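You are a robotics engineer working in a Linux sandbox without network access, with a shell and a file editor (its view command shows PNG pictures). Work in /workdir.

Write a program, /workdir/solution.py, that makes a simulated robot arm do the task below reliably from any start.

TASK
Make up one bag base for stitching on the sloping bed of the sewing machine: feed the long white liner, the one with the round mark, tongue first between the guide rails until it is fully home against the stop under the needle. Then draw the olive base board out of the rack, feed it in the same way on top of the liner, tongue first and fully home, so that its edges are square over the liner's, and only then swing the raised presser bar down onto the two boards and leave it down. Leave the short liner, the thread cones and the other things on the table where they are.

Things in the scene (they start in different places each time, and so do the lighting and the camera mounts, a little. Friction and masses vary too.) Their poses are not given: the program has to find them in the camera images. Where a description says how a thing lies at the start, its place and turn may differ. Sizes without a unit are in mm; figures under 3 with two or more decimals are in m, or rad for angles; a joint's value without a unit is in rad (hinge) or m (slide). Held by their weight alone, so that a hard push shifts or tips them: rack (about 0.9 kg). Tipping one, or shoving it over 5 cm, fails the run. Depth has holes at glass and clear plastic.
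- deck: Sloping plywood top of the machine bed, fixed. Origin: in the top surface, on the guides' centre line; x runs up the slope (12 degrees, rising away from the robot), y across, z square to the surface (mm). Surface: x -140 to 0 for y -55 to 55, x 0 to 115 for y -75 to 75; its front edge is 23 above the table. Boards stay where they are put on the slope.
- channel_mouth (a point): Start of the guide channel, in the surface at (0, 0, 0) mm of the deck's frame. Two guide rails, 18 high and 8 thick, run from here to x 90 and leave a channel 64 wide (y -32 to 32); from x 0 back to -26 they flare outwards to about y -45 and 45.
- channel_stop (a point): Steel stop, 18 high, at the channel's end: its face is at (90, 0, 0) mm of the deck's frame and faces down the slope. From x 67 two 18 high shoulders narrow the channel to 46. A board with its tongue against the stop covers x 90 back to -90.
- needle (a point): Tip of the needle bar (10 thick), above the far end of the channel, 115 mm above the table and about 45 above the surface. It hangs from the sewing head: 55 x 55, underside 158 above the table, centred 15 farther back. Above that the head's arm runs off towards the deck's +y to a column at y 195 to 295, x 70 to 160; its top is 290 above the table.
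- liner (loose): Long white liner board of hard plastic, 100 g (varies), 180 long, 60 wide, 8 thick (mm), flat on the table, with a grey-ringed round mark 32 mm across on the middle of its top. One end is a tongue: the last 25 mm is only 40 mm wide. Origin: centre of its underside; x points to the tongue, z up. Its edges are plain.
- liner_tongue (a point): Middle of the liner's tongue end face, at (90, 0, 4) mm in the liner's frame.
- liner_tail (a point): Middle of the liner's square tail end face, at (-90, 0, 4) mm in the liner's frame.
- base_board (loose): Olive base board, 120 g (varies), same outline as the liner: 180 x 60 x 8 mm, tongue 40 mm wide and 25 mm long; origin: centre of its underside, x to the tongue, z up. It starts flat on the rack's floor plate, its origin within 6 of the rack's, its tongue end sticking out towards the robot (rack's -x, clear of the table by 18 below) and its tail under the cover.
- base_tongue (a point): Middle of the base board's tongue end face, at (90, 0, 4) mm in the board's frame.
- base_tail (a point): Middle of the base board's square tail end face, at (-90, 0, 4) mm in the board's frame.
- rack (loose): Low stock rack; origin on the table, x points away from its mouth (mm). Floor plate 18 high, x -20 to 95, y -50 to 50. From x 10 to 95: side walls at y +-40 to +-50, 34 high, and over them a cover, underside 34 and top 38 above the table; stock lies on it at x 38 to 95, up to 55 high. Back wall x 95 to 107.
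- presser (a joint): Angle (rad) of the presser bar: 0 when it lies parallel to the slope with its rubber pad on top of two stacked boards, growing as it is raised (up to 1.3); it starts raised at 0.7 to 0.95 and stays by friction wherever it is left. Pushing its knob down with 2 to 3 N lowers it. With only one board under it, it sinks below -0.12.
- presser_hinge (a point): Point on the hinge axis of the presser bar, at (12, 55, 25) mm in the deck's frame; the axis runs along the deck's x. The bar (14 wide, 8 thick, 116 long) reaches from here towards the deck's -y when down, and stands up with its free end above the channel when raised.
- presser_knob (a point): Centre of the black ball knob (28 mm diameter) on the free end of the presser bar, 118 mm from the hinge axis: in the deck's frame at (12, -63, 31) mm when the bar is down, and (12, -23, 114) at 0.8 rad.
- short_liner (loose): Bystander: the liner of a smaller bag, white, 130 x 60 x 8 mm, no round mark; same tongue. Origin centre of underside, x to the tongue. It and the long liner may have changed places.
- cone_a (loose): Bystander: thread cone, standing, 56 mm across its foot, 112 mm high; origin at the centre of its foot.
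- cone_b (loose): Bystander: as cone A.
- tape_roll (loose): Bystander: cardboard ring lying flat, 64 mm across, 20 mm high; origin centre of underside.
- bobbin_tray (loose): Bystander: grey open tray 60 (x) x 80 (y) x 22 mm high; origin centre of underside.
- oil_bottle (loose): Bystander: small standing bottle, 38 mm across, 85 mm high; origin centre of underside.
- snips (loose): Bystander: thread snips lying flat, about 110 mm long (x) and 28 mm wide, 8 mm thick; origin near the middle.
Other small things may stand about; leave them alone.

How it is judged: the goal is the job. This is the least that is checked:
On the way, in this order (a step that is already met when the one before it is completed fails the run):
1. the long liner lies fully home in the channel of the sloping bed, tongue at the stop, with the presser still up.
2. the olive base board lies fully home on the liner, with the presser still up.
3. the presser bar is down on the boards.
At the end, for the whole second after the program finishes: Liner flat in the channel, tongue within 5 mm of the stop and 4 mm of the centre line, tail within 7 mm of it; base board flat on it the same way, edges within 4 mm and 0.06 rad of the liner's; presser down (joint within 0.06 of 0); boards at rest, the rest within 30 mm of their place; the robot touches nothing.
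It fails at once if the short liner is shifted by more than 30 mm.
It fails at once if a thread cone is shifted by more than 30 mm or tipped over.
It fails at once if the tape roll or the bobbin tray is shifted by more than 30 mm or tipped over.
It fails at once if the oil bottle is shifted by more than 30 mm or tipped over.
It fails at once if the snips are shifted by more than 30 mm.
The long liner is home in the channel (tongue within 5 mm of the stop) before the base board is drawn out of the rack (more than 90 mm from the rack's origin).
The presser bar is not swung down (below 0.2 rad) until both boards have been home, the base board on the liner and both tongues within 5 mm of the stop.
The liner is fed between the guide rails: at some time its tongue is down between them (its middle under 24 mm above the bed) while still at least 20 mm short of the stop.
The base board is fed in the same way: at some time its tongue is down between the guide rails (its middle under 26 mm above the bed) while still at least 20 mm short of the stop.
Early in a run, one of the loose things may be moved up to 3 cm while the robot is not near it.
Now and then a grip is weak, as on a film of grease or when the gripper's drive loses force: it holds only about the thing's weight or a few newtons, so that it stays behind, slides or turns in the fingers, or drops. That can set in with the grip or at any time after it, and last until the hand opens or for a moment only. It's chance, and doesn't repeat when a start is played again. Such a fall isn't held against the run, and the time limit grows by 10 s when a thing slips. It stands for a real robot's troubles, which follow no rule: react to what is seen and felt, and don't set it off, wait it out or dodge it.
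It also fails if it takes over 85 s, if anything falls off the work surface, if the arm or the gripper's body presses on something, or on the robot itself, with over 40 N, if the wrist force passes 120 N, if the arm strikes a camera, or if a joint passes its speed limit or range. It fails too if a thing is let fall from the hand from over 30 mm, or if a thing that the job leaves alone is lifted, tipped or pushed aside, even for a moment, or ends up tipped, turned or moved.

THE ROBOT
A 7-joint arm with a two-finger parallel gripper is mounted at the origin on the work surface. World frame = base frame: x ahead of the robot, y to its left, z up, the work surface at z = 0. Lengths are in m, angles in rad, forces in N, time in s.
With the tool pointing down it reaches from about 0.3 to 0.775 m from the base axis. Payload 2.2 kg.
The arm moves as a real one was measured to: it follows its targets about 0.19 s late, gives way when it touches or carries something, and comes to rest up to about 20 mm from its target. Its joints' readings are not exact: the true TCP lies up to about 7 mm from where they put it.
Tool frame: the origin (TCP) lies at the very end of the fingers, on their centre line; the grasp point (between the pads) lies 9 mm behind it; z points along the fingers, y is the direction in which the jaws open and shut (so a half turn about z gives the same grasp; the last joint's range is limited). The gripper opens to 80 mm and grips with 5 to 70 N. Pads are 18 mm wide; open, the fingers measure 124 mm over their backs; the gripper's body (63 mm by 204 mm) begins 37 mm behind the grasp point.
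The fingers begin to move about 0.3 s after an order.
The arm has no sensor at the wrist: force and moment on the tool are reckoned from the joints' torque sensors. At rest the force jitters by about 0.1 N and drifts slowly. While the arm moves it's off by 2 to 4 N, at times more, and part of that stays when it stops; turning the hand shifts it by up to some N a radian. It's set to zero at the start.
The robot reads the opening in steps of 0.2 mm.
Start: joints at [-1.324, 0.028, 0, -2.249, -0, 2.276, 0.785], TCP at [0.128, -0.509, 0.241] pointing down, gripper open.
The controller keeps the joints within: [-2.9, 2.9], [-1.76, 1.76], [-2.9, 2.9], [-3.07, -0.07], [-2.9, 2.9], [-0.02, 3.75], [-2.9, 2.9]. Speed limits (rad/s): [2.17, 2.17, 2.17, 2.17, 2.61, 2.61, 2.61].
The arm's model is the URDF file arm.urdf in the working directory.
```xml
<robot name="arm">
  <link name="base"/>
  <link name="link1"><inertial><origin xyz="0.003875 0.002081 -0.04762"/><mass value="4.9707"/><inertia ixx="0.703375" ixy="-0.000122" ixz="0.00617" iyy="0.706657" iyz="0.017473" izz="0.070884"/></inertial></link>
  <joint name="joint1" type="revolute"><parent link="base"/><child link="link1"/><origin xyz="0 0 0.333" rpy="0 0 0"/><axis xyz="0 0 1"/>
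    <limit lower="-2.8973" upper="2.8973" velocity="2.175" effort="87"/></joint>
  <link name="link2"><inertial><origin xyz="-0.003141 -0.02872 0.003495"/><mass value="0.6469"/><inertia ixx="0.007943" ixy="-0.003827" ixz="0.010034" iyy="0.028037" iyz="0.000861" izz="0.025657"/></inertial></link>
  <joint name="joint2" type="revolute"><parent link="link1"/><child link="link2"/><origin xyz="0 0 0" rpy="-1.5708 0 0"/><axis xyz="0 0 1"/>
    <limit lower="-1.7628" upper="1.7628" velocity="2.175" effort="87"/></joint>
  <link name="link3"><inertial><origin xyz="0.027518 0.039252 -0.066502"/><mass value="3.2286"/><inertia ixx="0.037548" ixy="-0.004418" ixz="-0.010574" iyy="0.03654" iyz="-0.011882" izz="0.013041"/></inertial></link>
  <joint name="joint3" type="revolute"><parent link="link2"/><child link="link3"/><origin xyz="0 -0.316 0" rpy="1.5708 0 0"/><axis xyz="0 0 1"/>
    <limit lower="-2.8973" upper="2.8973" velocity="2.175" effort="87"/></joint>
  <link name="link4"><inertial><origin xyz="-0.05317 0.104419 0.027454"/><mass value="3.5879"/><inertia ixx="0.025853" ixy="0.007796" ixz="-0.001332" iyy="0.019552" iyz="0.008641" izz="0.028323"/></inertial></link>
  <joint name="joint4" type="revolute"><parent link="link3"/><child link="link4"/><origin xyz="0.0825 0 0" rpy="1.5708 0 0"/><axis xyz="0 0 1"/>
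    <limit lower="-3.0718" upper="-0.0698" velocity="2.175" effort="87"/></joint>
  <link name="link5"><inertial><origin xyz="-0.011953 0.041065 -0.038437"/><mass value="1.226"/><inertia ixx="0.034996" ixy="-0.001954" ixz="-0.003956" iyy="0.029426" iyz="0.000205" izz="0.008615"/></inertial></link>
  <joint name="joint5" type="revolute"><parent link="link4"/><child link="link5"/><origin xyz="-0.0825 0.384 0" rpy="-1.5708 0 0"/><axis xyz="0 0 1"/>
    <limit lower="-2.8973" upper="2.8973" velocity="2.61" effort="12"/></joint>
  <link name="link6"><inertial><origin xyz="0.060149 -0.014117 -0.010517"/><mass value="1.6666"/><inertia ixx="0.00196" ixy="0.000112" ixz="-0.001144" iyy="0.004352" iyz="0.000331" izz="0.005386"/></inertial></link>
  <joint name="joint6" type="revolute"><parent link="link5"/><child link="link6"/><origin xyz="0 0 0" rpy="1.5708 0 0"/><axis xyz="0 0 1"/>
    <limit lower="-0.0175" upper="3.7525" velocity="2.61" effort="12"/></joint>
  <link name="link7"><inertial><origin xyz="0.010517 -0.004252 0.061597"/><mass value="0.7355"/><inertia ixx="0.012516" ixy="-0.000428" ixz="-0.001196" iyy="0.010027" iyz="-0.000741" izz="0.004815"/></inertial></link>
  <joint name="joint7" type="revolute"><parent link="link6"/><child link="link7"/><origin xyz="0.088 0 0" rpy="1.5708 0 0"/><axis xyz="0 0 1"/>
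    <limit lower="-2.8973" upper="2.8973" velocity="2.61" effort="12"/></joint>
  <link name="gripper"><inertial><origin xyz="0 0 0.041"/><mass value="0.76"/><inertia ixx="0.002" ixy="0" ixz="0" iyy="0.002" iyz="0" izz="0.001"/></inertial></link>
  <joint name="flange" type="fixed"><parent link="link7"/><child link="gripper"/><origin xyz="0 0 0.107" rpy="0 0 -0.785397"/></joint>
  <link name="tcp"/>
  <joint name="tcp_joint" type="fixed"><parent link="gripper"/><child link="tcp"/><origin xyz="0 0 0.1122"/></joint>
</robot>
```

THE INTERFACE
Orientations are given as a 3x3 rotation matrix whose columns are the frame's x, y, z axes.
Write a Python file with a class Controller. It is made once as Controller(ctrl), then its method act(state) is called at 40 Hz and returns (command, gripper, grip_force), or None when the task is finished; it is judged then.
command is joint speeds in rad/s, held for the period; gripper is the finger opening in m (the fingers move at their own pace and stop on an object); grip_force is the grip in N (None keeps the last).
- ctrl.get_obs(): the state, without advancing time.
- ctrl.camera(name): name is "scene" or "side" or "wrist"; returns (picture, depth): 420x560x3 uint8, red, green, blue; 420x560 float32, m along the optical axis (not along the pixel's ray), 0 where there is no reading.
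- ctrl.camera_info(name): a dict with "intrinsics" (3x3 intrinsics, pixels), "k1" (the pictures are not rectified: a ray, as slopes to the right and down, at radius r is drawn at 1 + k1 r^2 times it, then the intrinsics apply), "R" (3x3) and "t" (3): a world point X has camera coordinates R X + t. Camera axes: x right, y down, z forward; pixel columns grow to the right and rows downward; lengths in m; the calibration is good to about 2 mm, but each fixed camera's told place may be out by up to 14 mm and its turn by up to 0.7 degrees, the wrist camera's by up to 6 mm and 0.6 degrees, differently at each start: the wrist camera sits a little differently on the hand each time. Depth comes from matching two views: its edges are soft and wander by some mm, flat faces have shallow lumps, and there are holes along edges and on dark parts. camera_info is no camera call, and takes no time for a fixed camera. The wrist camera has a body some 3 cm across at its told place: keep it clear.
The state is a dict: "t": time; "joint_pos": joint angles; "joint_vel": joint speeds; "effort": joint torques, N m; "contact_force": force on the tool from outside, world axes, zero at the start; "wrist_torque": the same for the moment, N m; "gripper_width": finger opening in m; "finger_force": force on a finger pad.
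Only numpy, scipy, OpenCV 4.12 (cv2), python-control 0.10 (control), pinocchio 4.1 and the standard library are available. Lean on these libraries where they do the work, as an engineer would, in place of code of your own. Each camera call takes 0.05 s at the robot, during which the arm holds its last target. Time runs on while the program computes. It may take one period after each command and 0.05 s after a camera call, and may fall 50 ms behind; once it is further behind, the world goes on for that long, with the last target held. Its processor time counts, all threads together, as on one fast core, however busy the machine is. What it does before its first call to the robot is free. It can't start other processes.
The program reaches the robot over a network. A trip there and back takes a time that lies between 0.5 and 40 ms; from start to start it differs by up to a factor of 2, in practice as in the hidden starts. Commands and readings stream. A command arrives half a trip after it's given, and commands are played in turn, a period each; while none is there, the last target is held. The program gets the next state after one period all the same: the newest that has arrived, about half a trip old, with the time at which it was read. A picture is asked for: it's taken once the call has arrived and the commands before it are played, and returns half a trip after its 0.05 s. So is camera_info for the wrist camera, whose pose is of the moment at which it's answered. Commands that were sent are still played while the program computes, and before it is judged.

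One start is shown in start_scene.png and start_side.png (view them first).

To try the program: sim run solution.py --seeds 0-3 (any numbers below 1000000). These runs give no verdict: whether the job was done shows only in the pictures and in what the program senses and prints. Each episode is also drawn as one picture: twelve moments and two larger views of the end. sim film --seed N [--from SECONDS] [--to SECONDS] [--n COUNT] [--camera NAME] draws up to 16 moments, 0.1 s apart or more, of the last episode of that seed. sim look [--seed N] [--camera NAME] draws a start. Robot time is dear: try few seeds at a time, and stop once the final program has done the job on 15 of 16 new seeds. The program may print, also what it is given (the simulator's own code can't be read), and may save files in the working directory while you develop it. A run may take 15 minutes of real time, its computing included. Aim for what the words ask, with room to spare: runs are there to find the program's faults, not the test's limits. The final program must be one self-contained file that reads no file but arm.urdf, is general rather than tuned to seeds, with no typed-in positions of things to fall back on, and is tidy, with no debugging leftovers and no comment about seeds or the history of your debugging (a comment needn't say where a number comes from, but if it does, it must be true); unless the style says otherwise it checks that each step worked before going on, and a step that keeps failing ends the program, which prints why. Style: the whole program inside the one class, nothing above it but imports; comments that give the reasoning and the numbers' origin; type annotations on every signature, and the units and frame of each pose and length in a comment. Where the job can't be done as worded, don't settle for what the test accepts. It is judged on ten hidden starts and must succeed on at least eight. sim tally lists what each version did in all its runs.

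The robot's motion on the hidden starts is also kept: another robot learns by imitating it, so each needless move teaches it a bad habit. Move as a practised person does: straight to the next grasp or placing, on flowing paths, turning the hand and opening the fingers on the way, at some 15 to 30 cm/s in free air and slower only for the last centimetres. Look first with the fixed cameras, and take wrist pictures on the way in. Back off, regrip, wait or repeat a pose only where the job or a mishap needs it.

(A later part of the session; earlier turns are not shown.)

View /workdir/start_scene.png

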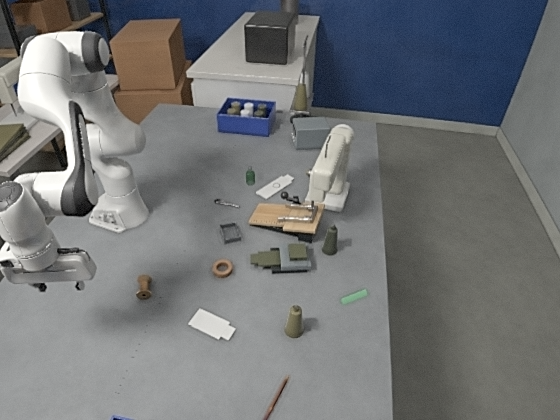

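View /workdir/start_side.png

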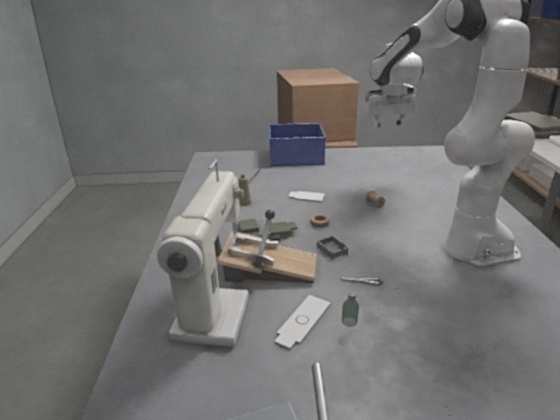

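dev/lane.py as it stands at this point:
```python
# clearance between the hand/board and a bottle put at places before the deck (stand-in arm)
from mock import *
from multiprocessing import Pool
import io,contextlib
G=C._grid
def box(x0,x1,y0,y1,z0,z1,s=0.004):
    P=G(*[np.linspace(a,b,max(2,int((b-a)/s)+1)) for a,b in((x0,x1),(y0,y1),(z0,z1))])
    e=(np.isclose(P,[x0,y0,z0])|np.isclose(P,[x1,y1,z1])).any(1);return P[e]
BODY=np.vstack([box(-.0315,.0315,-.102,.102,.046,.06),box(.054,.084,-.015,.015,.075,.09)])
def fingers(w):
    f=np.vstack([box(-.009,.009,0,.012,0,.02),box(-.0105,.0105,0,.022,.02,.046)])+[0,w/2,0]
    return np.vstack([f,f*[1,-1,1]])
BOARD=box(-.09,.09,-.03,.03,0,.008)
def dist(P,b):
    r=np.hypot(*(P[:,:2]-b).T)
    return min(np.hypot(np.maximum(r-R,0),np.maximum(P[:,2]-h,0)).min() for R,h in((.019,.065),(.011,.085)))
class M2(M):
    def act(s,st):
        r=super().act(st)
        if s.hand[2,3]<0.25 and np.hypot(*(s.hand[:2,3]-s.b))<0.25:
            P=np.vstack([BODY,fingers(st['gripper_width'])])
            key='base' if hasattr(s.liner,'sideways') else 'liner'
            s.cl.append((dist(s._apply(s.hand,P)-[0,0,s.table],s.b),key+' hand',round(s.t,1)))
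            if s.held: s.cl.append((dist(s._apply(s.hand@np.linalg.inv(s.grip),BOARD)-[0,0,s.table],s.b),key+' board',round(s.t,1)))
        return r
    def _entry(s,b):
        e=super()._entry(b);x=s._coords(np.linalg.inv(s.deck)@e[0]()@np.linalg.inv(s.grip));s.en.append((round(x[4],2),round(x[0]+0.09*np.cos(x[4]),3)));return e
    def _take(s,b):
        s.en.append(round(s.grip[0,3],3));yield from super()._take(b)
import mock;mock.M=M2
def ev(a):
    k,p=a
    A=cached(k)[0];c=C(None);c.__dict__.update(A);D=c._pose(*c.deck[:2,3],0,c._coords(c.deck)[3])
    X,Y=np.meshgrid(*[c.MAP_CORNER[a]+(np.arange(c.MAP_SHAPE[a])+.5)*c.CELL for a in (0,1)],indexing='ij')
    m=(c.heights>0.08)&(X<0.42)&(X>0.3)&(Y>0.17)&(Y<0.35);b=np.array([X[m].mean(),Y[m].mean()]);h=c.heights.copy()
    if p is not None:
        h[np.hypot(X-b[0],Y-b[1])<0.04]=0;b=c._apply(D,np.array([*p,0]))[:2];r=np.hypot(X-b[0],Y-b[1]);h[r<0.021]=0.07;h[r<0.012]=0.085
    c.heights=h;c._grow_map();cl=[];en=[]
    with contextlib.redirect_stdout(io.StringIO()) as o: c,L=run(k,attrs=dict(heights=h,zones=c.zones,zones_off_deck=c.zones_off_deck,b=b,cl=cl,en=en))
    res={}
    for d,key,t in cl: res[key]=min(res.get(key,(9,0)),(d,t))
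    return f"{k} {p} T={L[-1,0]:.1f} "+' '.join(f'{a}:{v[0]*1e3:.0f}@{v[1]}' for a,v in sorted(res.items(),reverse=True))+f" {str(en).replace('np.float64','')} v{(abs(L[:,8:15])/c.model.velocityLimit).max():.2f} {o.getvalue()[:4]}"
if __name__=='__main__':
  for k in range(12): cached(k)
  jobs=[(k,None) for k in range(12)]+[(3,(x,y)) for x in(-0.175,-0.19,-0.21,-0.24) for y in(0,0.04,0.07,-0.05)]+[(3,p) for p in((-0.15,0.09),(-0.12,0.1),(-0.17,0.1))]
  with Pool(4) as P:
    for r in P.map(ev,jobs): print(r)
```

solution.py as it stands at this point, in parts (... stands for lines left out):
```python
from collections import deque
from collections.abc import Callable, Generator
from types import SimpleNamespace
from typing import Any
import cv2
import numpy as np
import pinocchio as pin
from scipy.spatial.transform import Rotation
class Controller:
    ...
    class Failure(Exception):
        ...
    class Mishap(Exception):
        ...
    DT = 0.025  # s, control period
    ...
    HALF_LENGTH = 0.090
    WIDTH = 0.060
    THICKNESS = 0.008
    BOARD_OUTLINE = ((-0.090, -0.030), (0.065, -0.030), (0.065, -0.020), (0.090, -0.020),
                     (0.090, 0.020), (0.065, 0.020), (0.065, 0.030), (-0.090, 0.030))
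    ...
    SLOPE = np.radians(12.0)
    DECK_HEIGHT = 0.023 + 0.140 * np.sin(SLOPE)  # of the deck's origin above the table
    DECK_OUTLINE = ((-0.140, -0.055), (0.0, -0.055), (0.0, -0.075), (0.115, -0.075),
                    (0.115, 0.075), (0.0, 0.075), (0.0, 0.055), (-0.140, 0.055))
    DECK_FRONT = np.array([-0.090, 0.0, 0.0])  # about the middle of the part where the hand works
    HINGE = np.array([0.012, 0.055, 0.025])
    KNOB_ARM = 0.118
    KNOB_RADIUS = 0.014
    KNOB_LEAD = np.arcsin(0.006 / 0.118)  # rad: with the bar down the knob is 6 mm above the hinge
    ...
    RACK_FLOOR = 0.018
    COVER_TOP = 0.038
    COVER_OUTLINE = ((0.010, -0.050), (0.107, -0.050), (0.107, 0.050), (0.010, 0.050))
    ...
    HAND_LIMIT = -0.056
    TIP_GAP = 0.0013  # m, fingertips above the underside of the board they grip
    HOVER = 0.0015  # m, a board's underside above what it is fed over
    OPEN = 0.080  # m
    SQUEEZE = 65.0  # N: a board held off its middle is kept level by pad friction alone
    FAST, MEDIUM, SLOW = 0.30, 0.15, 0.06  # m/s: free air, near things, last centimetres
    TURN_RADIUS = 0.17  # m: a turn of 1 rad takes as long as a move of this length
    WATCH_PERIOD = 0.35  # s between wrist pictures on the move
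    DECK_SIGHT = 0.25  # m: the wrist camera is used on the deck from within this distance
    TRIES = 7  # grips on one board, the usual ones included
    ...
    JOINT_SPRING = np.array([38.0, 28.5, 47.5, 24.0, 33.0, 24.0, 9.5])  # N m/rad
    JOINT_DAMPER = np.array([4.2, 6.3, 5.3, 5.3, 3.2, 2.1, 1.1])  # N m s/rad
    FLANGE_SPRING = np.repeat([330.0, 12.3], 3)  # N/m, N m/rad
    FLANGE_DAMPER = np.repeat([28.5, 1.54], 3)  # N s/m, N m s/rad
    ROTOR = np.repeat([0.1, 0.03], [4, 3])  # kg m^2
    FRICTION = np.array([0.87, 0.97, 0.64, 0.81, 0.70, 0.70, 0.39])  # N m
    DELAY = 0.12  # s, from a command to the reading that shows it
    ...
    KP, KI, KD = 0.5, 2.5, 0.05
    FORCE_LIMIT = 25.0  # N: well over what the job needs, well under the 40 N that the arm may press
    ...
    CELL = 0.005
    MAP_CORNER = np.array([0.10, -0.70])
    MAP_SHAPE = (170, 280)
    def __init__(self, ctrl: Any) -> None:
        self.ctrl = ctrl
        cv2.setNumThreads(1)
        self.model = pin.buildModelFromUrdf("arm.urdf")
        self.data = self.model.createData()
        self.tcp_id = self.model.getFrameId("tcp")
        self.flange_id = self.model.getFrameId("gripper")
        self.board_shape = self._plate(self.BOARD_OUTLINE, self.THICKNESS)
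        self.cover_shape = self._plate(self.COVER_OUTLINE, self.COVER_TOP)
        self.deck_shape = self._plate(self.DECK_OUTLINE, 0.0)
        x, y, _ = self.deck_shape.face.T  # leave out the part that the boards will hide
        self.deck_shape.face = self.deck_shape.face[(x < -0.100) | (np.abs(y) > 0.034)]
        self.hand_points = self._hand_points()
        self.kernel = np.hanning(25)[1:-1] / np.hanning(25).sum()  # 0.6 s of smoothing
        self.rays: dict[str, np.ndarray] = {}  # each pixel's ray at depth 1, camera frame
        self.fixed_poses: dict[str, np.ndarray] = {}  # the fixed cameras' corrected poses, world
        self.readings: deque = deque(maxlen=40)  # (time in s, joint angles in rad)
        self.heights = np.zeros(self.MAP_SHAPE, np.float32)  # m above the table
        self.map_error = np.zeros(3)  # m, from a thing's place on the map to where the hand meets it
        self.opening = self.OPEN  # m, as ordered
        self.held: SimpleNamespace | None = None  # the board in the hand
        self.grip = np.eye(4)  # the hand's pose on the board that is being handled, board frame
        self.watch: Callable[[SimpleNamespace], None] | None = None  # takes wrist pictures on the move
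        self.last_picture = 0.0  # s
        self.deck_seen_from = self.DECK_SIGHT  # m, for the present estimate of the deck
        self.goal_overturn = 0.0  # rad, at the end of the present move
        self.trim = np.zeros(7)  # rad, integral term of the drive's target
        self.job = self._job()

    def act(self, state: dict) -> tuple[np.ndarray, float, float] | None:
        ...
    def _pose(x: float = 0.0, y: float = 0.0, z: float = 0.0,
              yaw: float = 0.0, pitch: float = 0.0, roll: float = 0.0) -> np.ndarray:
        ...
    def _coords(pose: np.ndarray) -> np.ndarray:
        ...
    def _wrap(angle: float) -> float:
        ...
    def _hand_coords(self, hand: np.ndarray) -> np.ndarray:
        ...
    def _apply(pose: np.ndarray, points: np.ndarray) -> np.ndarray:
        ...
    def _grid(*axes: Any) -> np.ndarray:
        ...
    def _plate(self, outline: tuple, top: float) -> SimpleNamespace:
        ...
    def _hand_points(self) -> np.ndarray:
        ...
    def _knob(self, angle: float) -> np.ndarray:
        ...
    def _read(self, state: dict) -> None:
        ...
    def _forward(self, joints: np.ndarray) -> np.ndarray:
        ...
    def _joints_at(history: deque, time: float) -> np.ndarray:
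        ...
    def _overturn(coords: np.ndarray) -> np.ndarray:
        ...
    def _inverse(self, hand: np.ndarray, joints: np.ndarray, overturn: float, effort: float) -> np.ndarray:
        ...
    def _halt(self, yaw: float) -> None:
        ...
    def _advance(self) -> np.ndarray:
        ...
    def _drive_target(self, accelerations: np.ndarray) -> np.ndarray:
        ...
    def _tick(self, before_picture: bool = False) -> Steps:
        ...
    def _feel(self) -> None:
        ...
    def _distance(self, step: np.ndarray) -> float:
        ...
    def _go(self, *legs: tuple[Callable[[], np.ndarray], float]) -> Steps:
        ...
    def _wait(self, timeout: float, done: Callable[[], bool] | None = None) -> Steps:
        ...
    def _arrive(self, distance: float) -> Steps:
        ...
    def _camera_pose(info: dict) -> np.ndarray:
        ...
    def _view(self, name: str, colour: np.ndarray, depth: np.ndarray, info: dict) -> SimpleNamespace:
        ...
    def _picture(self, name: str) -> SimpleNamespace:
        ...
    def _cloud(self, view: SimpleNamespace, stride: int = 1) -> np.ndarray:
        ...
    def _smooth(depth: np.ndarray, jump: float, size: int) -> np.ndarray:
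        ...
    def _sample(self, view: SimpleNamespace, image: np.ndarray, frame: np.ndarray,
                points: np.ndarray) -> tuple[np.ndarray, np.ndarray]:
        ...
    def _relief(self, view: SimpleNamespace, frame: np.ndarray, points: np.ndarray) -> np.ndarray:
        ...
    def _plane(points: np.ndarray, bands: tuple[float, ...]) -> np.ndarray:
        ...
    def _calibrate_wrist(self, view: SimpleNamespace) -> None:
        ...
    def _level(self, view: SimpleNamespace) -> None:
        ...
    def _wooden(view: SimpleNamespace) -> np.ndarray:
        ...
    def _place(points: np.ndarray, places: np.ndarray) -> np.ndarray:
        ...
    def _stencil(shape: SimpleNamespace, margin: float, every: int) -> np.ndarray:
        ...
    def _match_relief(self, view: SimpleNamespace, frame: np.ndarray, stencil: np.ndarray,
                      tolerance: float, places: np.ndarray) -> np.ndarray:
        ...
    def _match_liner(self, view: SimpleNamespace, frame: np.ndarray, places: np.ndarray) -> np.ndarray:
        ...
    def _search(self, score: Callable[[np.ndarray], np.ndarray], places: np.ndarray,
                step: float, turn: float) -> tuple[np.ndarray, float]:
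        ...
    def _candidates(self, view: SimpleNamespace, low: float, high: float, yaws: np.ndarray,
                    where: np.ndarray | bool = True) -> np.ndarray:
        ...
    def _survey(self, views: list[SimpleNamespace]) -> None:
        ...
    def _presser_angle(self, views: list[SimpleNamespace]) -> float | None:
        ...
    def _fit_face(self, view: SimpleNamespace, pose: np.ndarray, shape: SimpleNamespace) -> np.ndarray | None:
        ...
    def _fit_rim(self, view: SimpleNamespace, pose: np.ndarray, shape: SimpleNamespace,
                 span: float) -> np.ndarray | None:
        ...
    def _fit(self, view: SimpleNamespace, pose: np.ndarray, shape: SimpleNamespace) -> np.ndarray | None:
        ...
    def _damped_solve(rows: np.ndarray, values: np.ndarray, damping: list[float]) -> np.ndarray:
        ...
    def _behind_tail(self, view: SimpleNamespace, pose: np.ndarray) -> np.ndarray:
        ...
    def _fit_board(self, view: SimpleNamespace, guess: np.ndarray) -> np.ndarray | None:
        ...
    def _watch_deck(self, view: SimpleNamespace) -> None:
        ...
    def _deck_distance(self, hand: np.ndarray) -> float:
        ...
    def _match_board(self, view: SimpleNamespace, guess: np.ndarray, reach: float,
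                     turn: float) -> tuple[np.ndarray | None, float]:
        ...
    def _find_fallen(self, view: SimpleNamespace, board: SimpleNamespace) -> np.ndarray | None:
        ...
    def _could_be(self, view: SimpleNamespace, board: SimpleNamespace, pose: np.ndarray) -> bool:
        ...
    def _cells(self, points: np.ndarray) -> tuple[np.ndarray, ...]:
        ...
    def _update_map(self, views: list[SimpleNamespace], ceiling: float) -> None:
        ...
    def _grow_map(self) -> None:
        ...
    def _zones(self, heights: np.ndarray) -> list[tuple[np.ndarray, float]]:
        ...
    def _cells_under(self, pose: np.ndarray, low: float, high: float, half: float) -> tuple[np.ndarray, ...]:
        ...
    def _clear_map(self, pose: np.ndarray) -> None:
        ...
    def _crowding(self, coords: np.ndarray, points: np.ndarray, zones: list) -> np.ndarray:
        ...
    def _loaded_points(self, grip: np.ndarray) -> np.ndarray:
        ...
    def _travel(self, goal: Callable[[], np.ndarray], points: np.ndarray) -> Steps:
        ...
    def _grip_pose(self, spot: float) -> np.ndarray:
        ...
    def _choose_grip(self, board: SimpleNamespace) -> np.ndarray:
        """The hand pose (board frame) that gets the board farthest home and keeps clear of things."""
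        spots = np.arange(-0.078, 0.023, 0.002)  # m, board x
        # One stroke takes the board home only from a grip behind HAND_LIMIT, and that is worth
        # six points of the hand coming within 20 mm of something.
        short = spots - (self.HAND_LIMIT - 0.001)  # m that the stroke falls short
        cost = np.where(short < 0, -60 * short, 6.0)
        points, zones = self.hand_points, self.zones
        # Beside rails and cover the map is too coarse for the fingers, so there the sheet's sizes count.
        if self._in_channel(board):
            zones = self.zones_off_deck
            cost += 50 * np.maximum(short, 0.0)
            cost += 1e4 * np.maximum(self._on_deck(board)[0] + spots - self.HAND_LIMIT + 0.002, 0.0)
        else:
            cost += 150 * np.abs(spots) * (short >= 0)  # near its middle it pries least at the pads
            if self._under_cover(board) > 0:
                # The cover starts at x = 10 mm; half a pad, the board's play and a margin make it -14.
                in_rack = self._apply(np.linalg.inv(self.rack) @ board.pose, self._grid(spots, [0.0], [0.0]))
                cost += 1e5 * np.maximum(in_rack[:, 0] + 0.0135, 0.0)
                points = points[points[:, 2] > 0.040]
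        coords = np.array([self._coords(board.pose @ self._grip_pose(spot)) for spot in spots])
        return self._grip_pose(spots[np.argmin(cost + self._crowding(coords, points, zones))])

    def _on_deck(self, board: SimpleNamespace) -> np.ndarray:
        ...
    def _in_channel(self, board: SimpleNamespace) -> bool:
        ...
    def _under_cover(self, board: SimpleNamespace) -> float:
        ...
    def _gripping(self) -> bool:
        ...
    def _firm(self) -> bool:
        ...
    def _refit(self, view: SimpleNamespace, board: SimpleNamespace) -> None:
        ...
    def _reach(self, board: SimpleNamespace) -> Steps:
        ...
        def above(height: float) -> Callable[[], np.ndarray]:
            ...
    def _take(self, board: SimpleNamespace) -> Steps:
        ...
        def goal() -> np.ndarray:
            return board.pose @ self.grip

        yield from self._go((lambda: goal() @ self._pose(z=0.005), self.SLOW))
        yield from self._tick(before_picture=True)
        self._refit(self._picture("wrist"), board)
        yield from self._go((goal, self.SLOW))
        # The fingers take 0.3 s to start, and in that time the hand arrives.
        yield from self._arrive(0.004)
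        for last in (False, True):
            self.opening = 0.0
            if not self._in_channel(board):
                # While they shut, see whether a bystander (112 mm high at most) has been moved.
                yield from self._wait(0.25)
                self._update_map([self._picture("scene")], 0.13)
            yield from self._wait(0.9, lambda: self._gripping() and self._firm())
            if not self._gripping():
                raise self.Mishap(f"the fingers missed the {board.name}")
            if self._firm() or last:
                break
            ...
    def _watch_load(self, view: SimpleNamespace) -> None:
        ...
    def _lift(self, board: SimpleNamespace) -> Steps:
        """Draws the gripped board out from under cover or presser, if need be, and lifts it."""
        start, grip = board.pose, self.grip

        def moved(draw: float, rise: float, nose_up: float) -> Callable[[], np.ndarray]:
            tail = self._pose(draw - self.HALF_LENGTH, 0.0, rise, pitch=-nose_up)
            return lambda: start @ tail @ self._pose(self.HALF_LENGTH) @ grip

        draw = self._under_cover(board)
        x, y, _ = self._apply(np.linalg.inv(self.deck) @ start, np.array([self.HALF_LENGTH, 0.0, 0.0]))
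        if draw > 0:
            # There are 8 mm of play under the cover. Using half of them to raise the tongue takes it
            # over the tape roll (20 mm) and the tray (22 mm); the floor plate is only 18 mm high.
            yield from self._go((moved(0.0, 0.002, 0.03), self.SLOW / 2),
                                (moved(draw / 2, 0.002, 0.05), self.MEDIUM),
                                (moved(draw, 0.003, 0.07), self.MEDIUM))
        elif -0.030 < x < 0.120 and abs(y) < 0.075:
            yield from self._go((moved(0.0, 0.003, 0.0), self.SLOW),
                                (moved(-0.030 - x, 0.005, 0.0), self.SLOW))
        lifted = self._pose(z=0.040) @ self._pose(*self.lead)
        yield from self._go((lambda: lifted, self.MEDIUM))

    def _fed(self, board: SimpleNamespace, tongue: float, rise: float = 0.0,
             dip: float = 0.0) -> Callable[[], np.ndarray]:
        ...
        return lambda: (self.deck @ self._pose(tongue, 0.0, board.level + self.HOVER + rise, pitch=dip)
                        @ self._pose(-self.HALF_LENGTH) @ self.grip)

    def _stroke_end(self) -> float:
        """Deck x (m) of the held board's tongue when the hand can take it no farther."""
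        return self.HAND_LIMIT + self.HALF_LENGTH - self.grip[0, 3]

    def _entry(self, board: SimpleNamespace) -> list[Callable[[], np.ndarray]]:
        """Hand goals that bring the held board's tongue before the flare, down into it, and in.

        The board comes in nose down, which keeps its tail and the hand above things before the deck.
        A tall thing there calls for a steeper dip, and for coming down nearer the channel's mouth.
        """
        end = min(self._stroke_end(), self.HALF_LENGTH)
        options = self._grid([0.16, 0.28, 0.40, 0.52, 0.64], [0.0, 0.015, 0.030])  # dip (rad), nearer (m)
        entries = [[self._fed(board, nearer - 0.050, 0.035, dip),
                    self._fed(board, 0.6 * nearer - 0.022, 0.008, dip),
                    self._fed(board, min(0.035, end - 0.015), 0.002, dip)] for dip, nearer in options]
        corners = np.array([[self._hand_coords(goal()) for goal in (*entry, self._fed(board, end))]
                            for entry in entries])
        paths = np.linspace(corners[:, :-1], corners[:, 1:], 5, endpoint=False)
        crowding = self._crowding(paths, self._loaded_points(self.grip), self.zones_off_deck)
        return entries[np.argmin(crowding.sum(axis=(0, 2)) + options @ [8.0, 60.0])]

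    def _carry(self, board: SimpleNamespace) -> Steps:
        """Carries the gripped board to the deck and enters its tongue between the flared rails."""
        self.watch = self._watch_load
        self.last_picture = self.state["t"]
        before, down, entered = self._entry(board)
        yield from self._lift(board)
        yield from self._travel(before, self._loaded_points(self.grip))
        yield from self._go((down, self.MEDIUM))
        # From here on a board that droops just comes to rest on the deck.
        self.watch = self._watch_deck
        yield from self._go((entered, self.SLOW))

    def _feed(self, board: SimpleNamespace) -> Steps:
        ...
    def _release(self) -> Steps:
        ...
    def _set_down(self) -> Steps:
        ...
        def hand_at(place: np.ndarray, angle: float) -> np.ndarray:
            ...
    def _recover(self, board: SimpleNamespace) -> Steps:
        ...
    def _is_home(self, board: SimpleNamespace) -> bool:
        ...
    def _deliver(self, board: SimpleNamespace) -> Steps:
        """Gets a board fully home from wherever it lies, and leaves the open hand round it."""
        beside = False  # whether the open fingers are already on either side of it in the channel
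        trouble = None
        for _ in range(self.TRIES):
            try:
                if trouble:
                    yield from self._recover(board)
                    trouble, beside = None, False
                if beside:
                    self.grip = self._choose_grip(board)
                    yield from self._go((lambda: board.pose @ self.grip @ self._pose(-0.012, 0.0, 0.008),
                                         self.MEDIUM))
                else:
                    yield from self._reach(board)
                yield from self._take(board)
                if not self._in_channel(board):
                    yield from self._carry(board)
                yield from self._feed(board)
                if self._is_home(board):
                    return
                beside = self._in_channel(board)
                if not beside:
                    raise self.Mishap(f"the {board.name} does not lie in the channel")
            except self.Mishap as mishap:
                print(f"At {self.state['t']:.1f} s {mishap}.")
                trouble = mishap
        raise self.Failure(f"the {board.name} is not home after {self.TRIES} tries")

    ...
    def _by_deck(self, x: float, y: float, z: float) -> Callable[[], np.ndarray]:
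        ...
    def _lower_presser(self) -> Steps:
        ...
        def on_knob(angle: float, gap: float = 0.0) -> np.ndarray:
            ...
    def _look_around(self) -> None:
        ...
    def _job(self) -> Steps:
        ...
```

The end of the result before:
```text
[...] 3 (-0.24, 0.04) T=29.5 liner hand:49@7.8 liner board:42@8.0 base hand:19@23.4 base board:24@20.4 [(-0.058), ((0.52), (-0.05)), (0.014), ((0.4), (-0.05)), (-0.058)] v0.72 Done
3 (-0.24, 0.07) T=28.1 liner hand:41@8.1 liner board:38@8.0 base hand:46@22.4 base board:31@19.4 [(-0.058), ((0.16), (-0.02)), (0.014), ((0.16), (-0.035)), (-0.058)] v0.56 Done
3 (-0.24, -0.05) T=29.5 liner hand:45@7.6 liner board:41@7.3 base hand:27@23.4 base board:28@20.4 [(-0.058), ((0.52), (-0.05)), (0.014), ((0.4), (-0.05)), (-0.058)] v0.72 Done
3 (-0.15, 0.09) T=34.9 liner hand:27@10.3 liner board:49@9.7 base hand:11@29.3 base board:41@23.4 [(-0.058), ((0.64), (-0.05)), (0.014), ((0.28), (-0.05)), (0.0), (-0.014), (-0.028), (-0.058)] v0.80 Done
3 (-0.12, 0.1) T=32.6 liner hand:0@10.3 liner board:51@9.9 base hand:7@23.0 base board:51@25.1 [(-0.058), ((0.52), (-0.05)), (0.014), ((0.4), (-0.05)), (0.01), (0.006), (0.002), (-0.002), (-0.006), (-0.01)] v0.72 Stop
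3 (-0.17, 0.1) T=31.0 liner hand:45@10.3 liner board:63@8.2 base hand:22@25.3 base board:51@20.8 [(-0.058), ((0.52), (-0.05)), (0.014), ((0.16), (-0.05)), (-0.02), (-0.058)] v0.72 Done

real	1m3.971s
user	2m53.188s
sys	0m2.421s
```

```bash
cd /workdir && python3 - <<'E'
s=open('solution.py').read()
def rep(a,b):
    global s
    assert s.count(a)==1,(s.count(a),a)
    s=s.replace(a,b)
i=s.index('    def _entry(self');j=s.index('    def _carry(self')
s=s[:i]+'''    def _entry(self, board: SimpleNamespace) -> tuple[list[Callable[[], np.ndarray]], float]:
        """Hand goals that bring the held board's tongue before the flare, down into it, and in; and
        the crowding on that way, with that of the new grip on the deck if it takes one.

        The board comes in nose down, which keeps its tail and the hand above things before the deck.
        The taller and nearer they are, the steeper it must be.
        """
        end = min(self._stroke_end(), self.HALF_LENGTH)
        dips = np.array([0.16, 0.28, 0.40, 0.52, 0.64])
        entries = [[self._fed(board, -0.050, 0.035, dip), self._fed(board, -0.022, 0.008, dip),
                    self._fed(board, min(0.035, end - 0.025), 0.002, dip)] for dip in dips]
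        corners = np.array([[self._hand_coords(goal()) for goal in (*entry, self._fed(board, end))]
                            for entry in entries])
        paths = np.linspace(corners[:, :-1], corners[:, 1:], 5, endpoint=False)
        crowding = self._crowding(paths, self._loaded_points(self.grip), self.zones_off_deck).sum(axis=(0, 2))
        best = np.argmin(crowding + 8.0 * dips)
        at_tail = self._fed(board, end)() @ np.linalg.inv(self.grip) @ self._grip_pose(self.HAND_LIMIT)
        regrip = self._crowding(self._coords(at_tail), self.hand_points, self.zones_off_deck)
        return entries[best], float(crowding[best] + regrip)

    def _park(self, board: SimpleNamespace) -> Steps:
        """Lays the gripped board where the liner lay, to take it again by the tail.

        The fixed cameras miss flat things such as the snips, but that place is known to be free.
        """
        places = [self.vacated, self.vacated @ self._pose(yaw=np.pi)]
        coords = np.array([[self._hand_coords(place @ self._grip_pose(spot))
                            for spot in np.linspace(self.grip[0, 3], self.HAND_LIMIT, 4)] for place in places])
        entry_yaw = self._hand_coords(self._fed(board, 0.0)())[3]
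        turning = np.abs(coords[:, 0, 3] - self.lead[3]) + np.abs(coords[:, 0, 3] - entry_yaw)
        place = places[np.argmin(self._crowding(coords, self.hand_points, self.zones).sum(axis=1) + turning)]

        def above(height: float) -> Callable[[], np.ndarray]:
            return lambda: self._pose(z=height) @ place @ self.grip

        yield from self._lift(board)
        yield from self._travel(above(0.070), self._loaded_points(self.grip))
        self.watch = None
        yield from self._go((above(0.015), self.MEDIUM), (above(0.0), self.SLOW))
        yield from self._arrive(0.004)
        board.pose = place
        yield from self._release()

'''+s[j:]
rep('''    def _carry(self, board: SimpleNamespace) -> Steps:
        """Carries the gripped board to the deck and enters its tongue between the flared rails."""
        self.watch = self._watch_load
        self.last_picture = self.state["t"]
        before, down, entered = self._entry(board)
''','''    def _carry(self, board: SimpleNamespace, entry: list[Callable[[], np.ndarray]]) -> Steps:
        """Carries the gripped board to the deck and enters its tongue between the flared rails."""
        before, down, entered = entry
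''')
rep('''        start, grip = board.pose, self.grip

''','''        start, grip = board.pose, self.grip
        self.watch, self.last_picture = self._watch_load, self.state["t"]
        if self.vacated is None:
            self.vacated = start

''')
rep('''                if not self._in_channel(board):
                    yield from self._carry(board)
''','''                if not self._in_channel(board):
                    entry, crowding = self._entry(board)
                    # Held near its middle, a board can neither dip steeply nor go home in one stroke.
                    if crowding > self.REGRIP_COST and self.grip[0, 3] > self.HAND_LIMIT + 0.002:
                        yield from self._park(board)
                        beside = True
                        continue
                    yield from self._carry(board, entry)
''')
rep('''either side of it in the channel
''','''either side of it
''')
rep('''        # One stroke takes the board home only from a grip behind HAND_LIMIT, and that is worth
        # six points of the hand coming within 20 mm of something.
''','''        # One stroke takes the board home only from a grip behind HAND_LIMIT.
''')
rep("-60 * short, 6.0)","-60 * short, self.REGRIP_COST)")
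rep('''    TRIES = 7 ''','''    REGRIP_COST = 6.0  # a further grip is as bad as six points of the hand within 20 mm of something
    TRIES = 7 ''')
rep('''        self.watch: Callable''','''        self.vacated: np.ndarray | None = None  # the pose (world) that the liner was lifted from
        self.watch: Callable''')
open('solution.py','w').write(s)
E
cd dev; python3 - <<'E'
s=open('lane.py').read()
s=s.replace("e=super()._entry(b);x=s._coords(np.linalg.inv(s.deck)@e[0]()@np.linalg.inv(s.grip));s.en.append((round(x[4],2),round(x[0]+0.09*np.cos(x[4]),3)));return e","e=super()._entry(b);x=s._coords(np.linalg.inv(s.deck)@e[0][0]()@np.linalg.inv(s.grip));s.en.append('dip%.2f c%.1f'%(x[4],e[1]));return e")
s=s.replace("s.en.append(round(s.grip[0,3],3))","s.en.append(round(float(s.grip[0,3]),3))")
s=s.replace("(-0.175,-0.19,-0.21,-0.24) for y in(0,0.04,0.07,-0.05)","(-0.175,-0.19,-0.21,-0.23,-0.25) for y in(0,0.04,0.06,0.08)")
open('lane.py','w').write(s)
E
OMP_NUM_THREADS=1 python3 lane.py
```

```text
0 None T=27.7 liner hand:42@6.5 liner board:41@6.9 base hand:109@21.6 base board:169@19.1 [-0.058, 'dip0.16 c0.0', 0.014, 'dip0.16 c0.1', -0.058] v0.70 Done
1 None T=29.7 liner hand:31@7.7 liner board:60@7.8 base hand:22@21.8 base board:59@19.2 [-0.074, 'dip0.28 c0.3', 0.014, 'dip0.16 c5.4', -0.038, -0.058] v0.63 Done
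2 None T=29.2 liner hand:43@8.7 liner board:28@6.5 base hand:55@23.6 base board:40@20.3 [-0.058, 'dip0.16 c0.0', 0.022, 'dip0.16 c0.2', -0.058] v0.82 Done
3 None T=31.9 liner hand:40@10.4 liner board:46@8.2 base hand:36@24.9 base board:36@25.0 [-0.058, 'dip0.64 c0.0', 0.014, 'dip0.52 c76.1', -0.058, 'dip0.52 c0.1'] v0.80 Done
4 None T=28.3 liner hand:43@7.2 liner board:31@7.2 base hand:33@22.3 base board:35@19.1 [-0.058, 'dip0.40 c0.3', 0.014, 'dip0.40 c0.4', -0.058] v0.73 Done
5 None T=28.7 liner hand:72@8.7 liner board:31@6.6 base hand:106@22.8 base board:97@19.3 [-0.058, 'dip0.16 c0.0', 0.014, 'dip0.16 c0.0', -0.058] v0.83 Done
6 None T=27.8 liner hand:48@6.7 liner board:77@7.0 [-0.058, 'dip0.16 c0.0', 0.014, 'dip0.16 c0.0', -0.058] v0.72 Done
7 None T=27.9 liner hand:50@7.3 liner board:60@7.4 base hand:29@22.2 base board:50@19.0 [-0.074, 'dip0.40 c0.0', 0.014, 'dip0.16 c0.3', -0.058] v0.61 Done
8 None T=33.9 liner hand:30@10.4 liner board:62@8.8 base hand:28@29.0 base board:60@27.7 [-0.058, 'dip0.40 c0.1', 0.014, 'dip0.28 c17.9', -0.058, 'dip0.28 c0.4'] v0.86 Done
9 None T=29.3 liner hand:47@9.0 liner board:45@6.5 base hand:78@23.4 base board:102@20.5 [-0.058, 'dip0.16 c0.0', 0.014, 'dip0.16 c0.0', -0.058] v0.83 Done
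10 None T=27.1 liner hand:37@7.5 liner board:71@7.4 base hand:36@21.1 base board:69@18.4 [-0.058, 'dip0.28 c0.0', 0.014, 'dip0.16 c0.0', -0.058] v0.61 Done
11 None T=33.2 liner hand:37@10.1 liner board:30@7.8 base hand:41@28.5 base board:35@26.4 [-0.06, 'dip0.52 c0.6', 0.014, 'dip0.61 c130.0', -0.058, 'dip0.52 c0.0'] v0.86 Done
3 (-0.175, 0) T=32.0 liner hand:13@10.4 liner board:33@8.2 base hand:19@11.1 base board:36@26.3 [-0.058, 'dip0.64 c2.9', 0.014, 'dip0.61 c415.1', -0.058, 'dip0.64 c0.6'] v0.80 Done
3 (-0.175, 0.04) T=32.0 liner hand:20@10.4 liner board:34@8.2 base hand:26@27.2 base board:37@26.3 [-0.058, 'dip0.64 c0.4', 0.014, 'dip0.61 c215.2', -0.058, 'dip0.64 c0.4'] v0.80 Done
3 (-0.175, 0.06) T=31.9 liner hand:37@10.4 liner board:42@8.2 base hand:30@25.0 base board:34@25.0 [-0.058, 'dip0.64 c0.2', 0.014, 'dip0.61 c114.6', -0.058, 'dip0.52 c0.6'] v0.80 Done
3 (-0.175, 0.08) T=31.9 liner hand:36@8.2 liner board:45@8.2 base hand:41@25.0 base board:49@25.0 [-0.058, 'dip0.52 c0.9', 0.014, 'dip0.40 c31.4', -0.058, 'dip0.52 c0.1'] v0.78 Done
3 (-0.19, 0) T=31.9 liner hand:19@10.4 liner board:40@8.2 base hand:26@27.1 base board:30@24.9 [-0.058, 'dip0.64 c0.5', 0.014, 'dip0.61 c274.1', -0.058, 'dip0.52 c0.9'] v0.80 Done
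3 (-0.19, 0.04) T=31.9 liner hand:27@10.4 liner board:40@8.2 base hand:31@24.9 base board:31@25.0 [-0.058, 'dip0.64 c0.2', 0.014, 'dip0.61 c162.0', -0.058, 'dip0.52 c0.5'] v0.80 Done
3 (-0.19, 0.06) T=31.9 liner hand:42@10.4 liner board:47@8.2 base hand:35@24.9 base board:38@25.0 [-0.058, 'dip0.64 c0.0', 0.014, 'dip0.52 c57.1', -0.058, 'dip0.52 c0.2'] v0.80 Done
3 (-0.19, 0.08) T=31.9 liner hand:39@8.1 liner board:47@8.2 base hand:45@25.0 base board:51@25.0 [-0.058, 'dip0.52 c0.6', 0.014, 'dip0.16 c10.3', -0.058, 'dip0.52 c0.1'] v0.78 Done
3 (-0.21, 0) T=31.9 liner hand:36@10.3 liner board:28@8.2 base hand:40@27.1 base board:36@25.0 [-0.058, 'dip0.52 c0.6', 0.014, 'dip0.61 c103.7', -0.058, 'dip0.52 c0.0'] v0.78 Done
3 (-0.21, 0.04) T=31.9 liner hand:32@8.1 liner board:29@8.2 base hand:40@24.8 base board:37@25.0 [-0.058, 'dip0.52 c0.5', 0.014, 'dip0.52 c72.6', -0.058, 'dip0.52 c0.0'] v0.78 Done
3 (-0.21, 0.06) T=31.9 liner hand:36@8.0 liner board:37@8.1 base hand:43@24.7 base board:44@25.0 [-0.058, 'dip0.52 c0.3', 0.014, 'dip0.52 c10.7', -0.058, 'dip0.52 c0.0'] v0.78 Done
3 (-0.21, 0.08) T=29.1 liner hand:46@8.0 liner board:51@8.1 base hand:24@23.4 base board:31@20.4 [-0.058, 'dip0.52 c0.1', 0.014, 'dip0.16 c3.0', -0.058] v0.72 Done
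3 (-0.23, 0) T=31.9 liner hand:45@7.6 liner board:36@8.1 base hand:54@24.5 base board:43@24.8 [-0.058, 'dip0.52 c0.1', 0.014, 'dip0.52 c22.5', -0.058, 'dip0.52 c0.0'] v0.78 Done
3 (-0.23, 0.04) T=31.9 liner hand:43@7.9 liner board:37@8.1 base hand:49@24.7 base board:45@24.8 [-0.058, 'dip0.52 c0.0', 0.014, 'dip0.52 c6.6', -0.058, 'dip0.52 c0.0'] v0.78 Done
3 (-0.23, 0.06) T=29.5 liner hand:47@7.9 liner board:44@8.1 base hand:35@24.0 base board:29@20.4 [-0.058, 'dip0.52 c0.0', 0.014, 'dip0.40 c1.8', -0.058] v0.72 Done
3 (-0.23, 0.08) T=28.9 liner hand:44@7.9 liner board:46@8.0 base hand:44@23.3 base board:32@20.2 [-0.058, 'dip0.40 c0.6', 0.014, 'dip0.16 c1.2', -0.058] v0.62 Done
3 (-0.25, 0) T=29.5 liner hand:58@7.6 liner board:47@7.9 base hand:15@23.4 base board:30@20.3 [-0.058, 'dip0.52 c0.0', 0.014, 'dip0.40 c2.9', -0.058] v0.72 Done
3 (-0.25, 0.04) T=29.3 liner hand:41@7.8 liner board:28@7.9 base hand:25@23.3 base board:31@20.2 [-0.058, 'dip0.40 c0.9', 0.014, 'dip0.40 c1.1', -0.058] v0.62 Done
3 (-0.25, 0.06) T=29.3 liner hand:46@7.8 liner board:38@7.9 base hand:41@23.3 base board:39@20.2 [-0.058, 'dip0.40 c0.5', 0.014, 'dip0.40 c0.4', -0.058] v0.62 Done
3 (-0.25, 0.08) T=28.7 liner hand:48@7.9 liner board:44@7.9 base hand:57@23.1 base board:38@19.8 [-0.058, 'dip0.28 c0.7', 0.014, 'dip0.16 c0.5', -0.058] v0.50 Done
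3 (-0.15, 0.09) T=31.9 liner hand:27@10.3 liner board:49@9.7 base hand:27@11.5 base board:49@26.4 [-0.058, 'dip0.64 c0.1', 0.014, 'dip0.28 c60.7', -0.058, 'dip0.52 c0.4'] v0.80 Done
3 (-0.12, 0.1) T=31.7 liner hand:0@10.3 liner board:51@9.9 base hand:2@26.9 base board:51@26.4 [-0.058, 'dip0.52 c3.7', 0.014, 'dip0.40 c28.7', -0.058, 'dip0.40 c3.5'] v0.78 Done
3 (-0.17, 0.1) T=31.7 liner hand:45@10.3 liner board:63@8.2 base hand:39@11.6 base board:59@25.0 [-0.058, 'dip0.52 c0.0', 0.014, 'dip0.16 c25.2', -0.058, 'dip0.40 c0.2'] v0.78 Done
```

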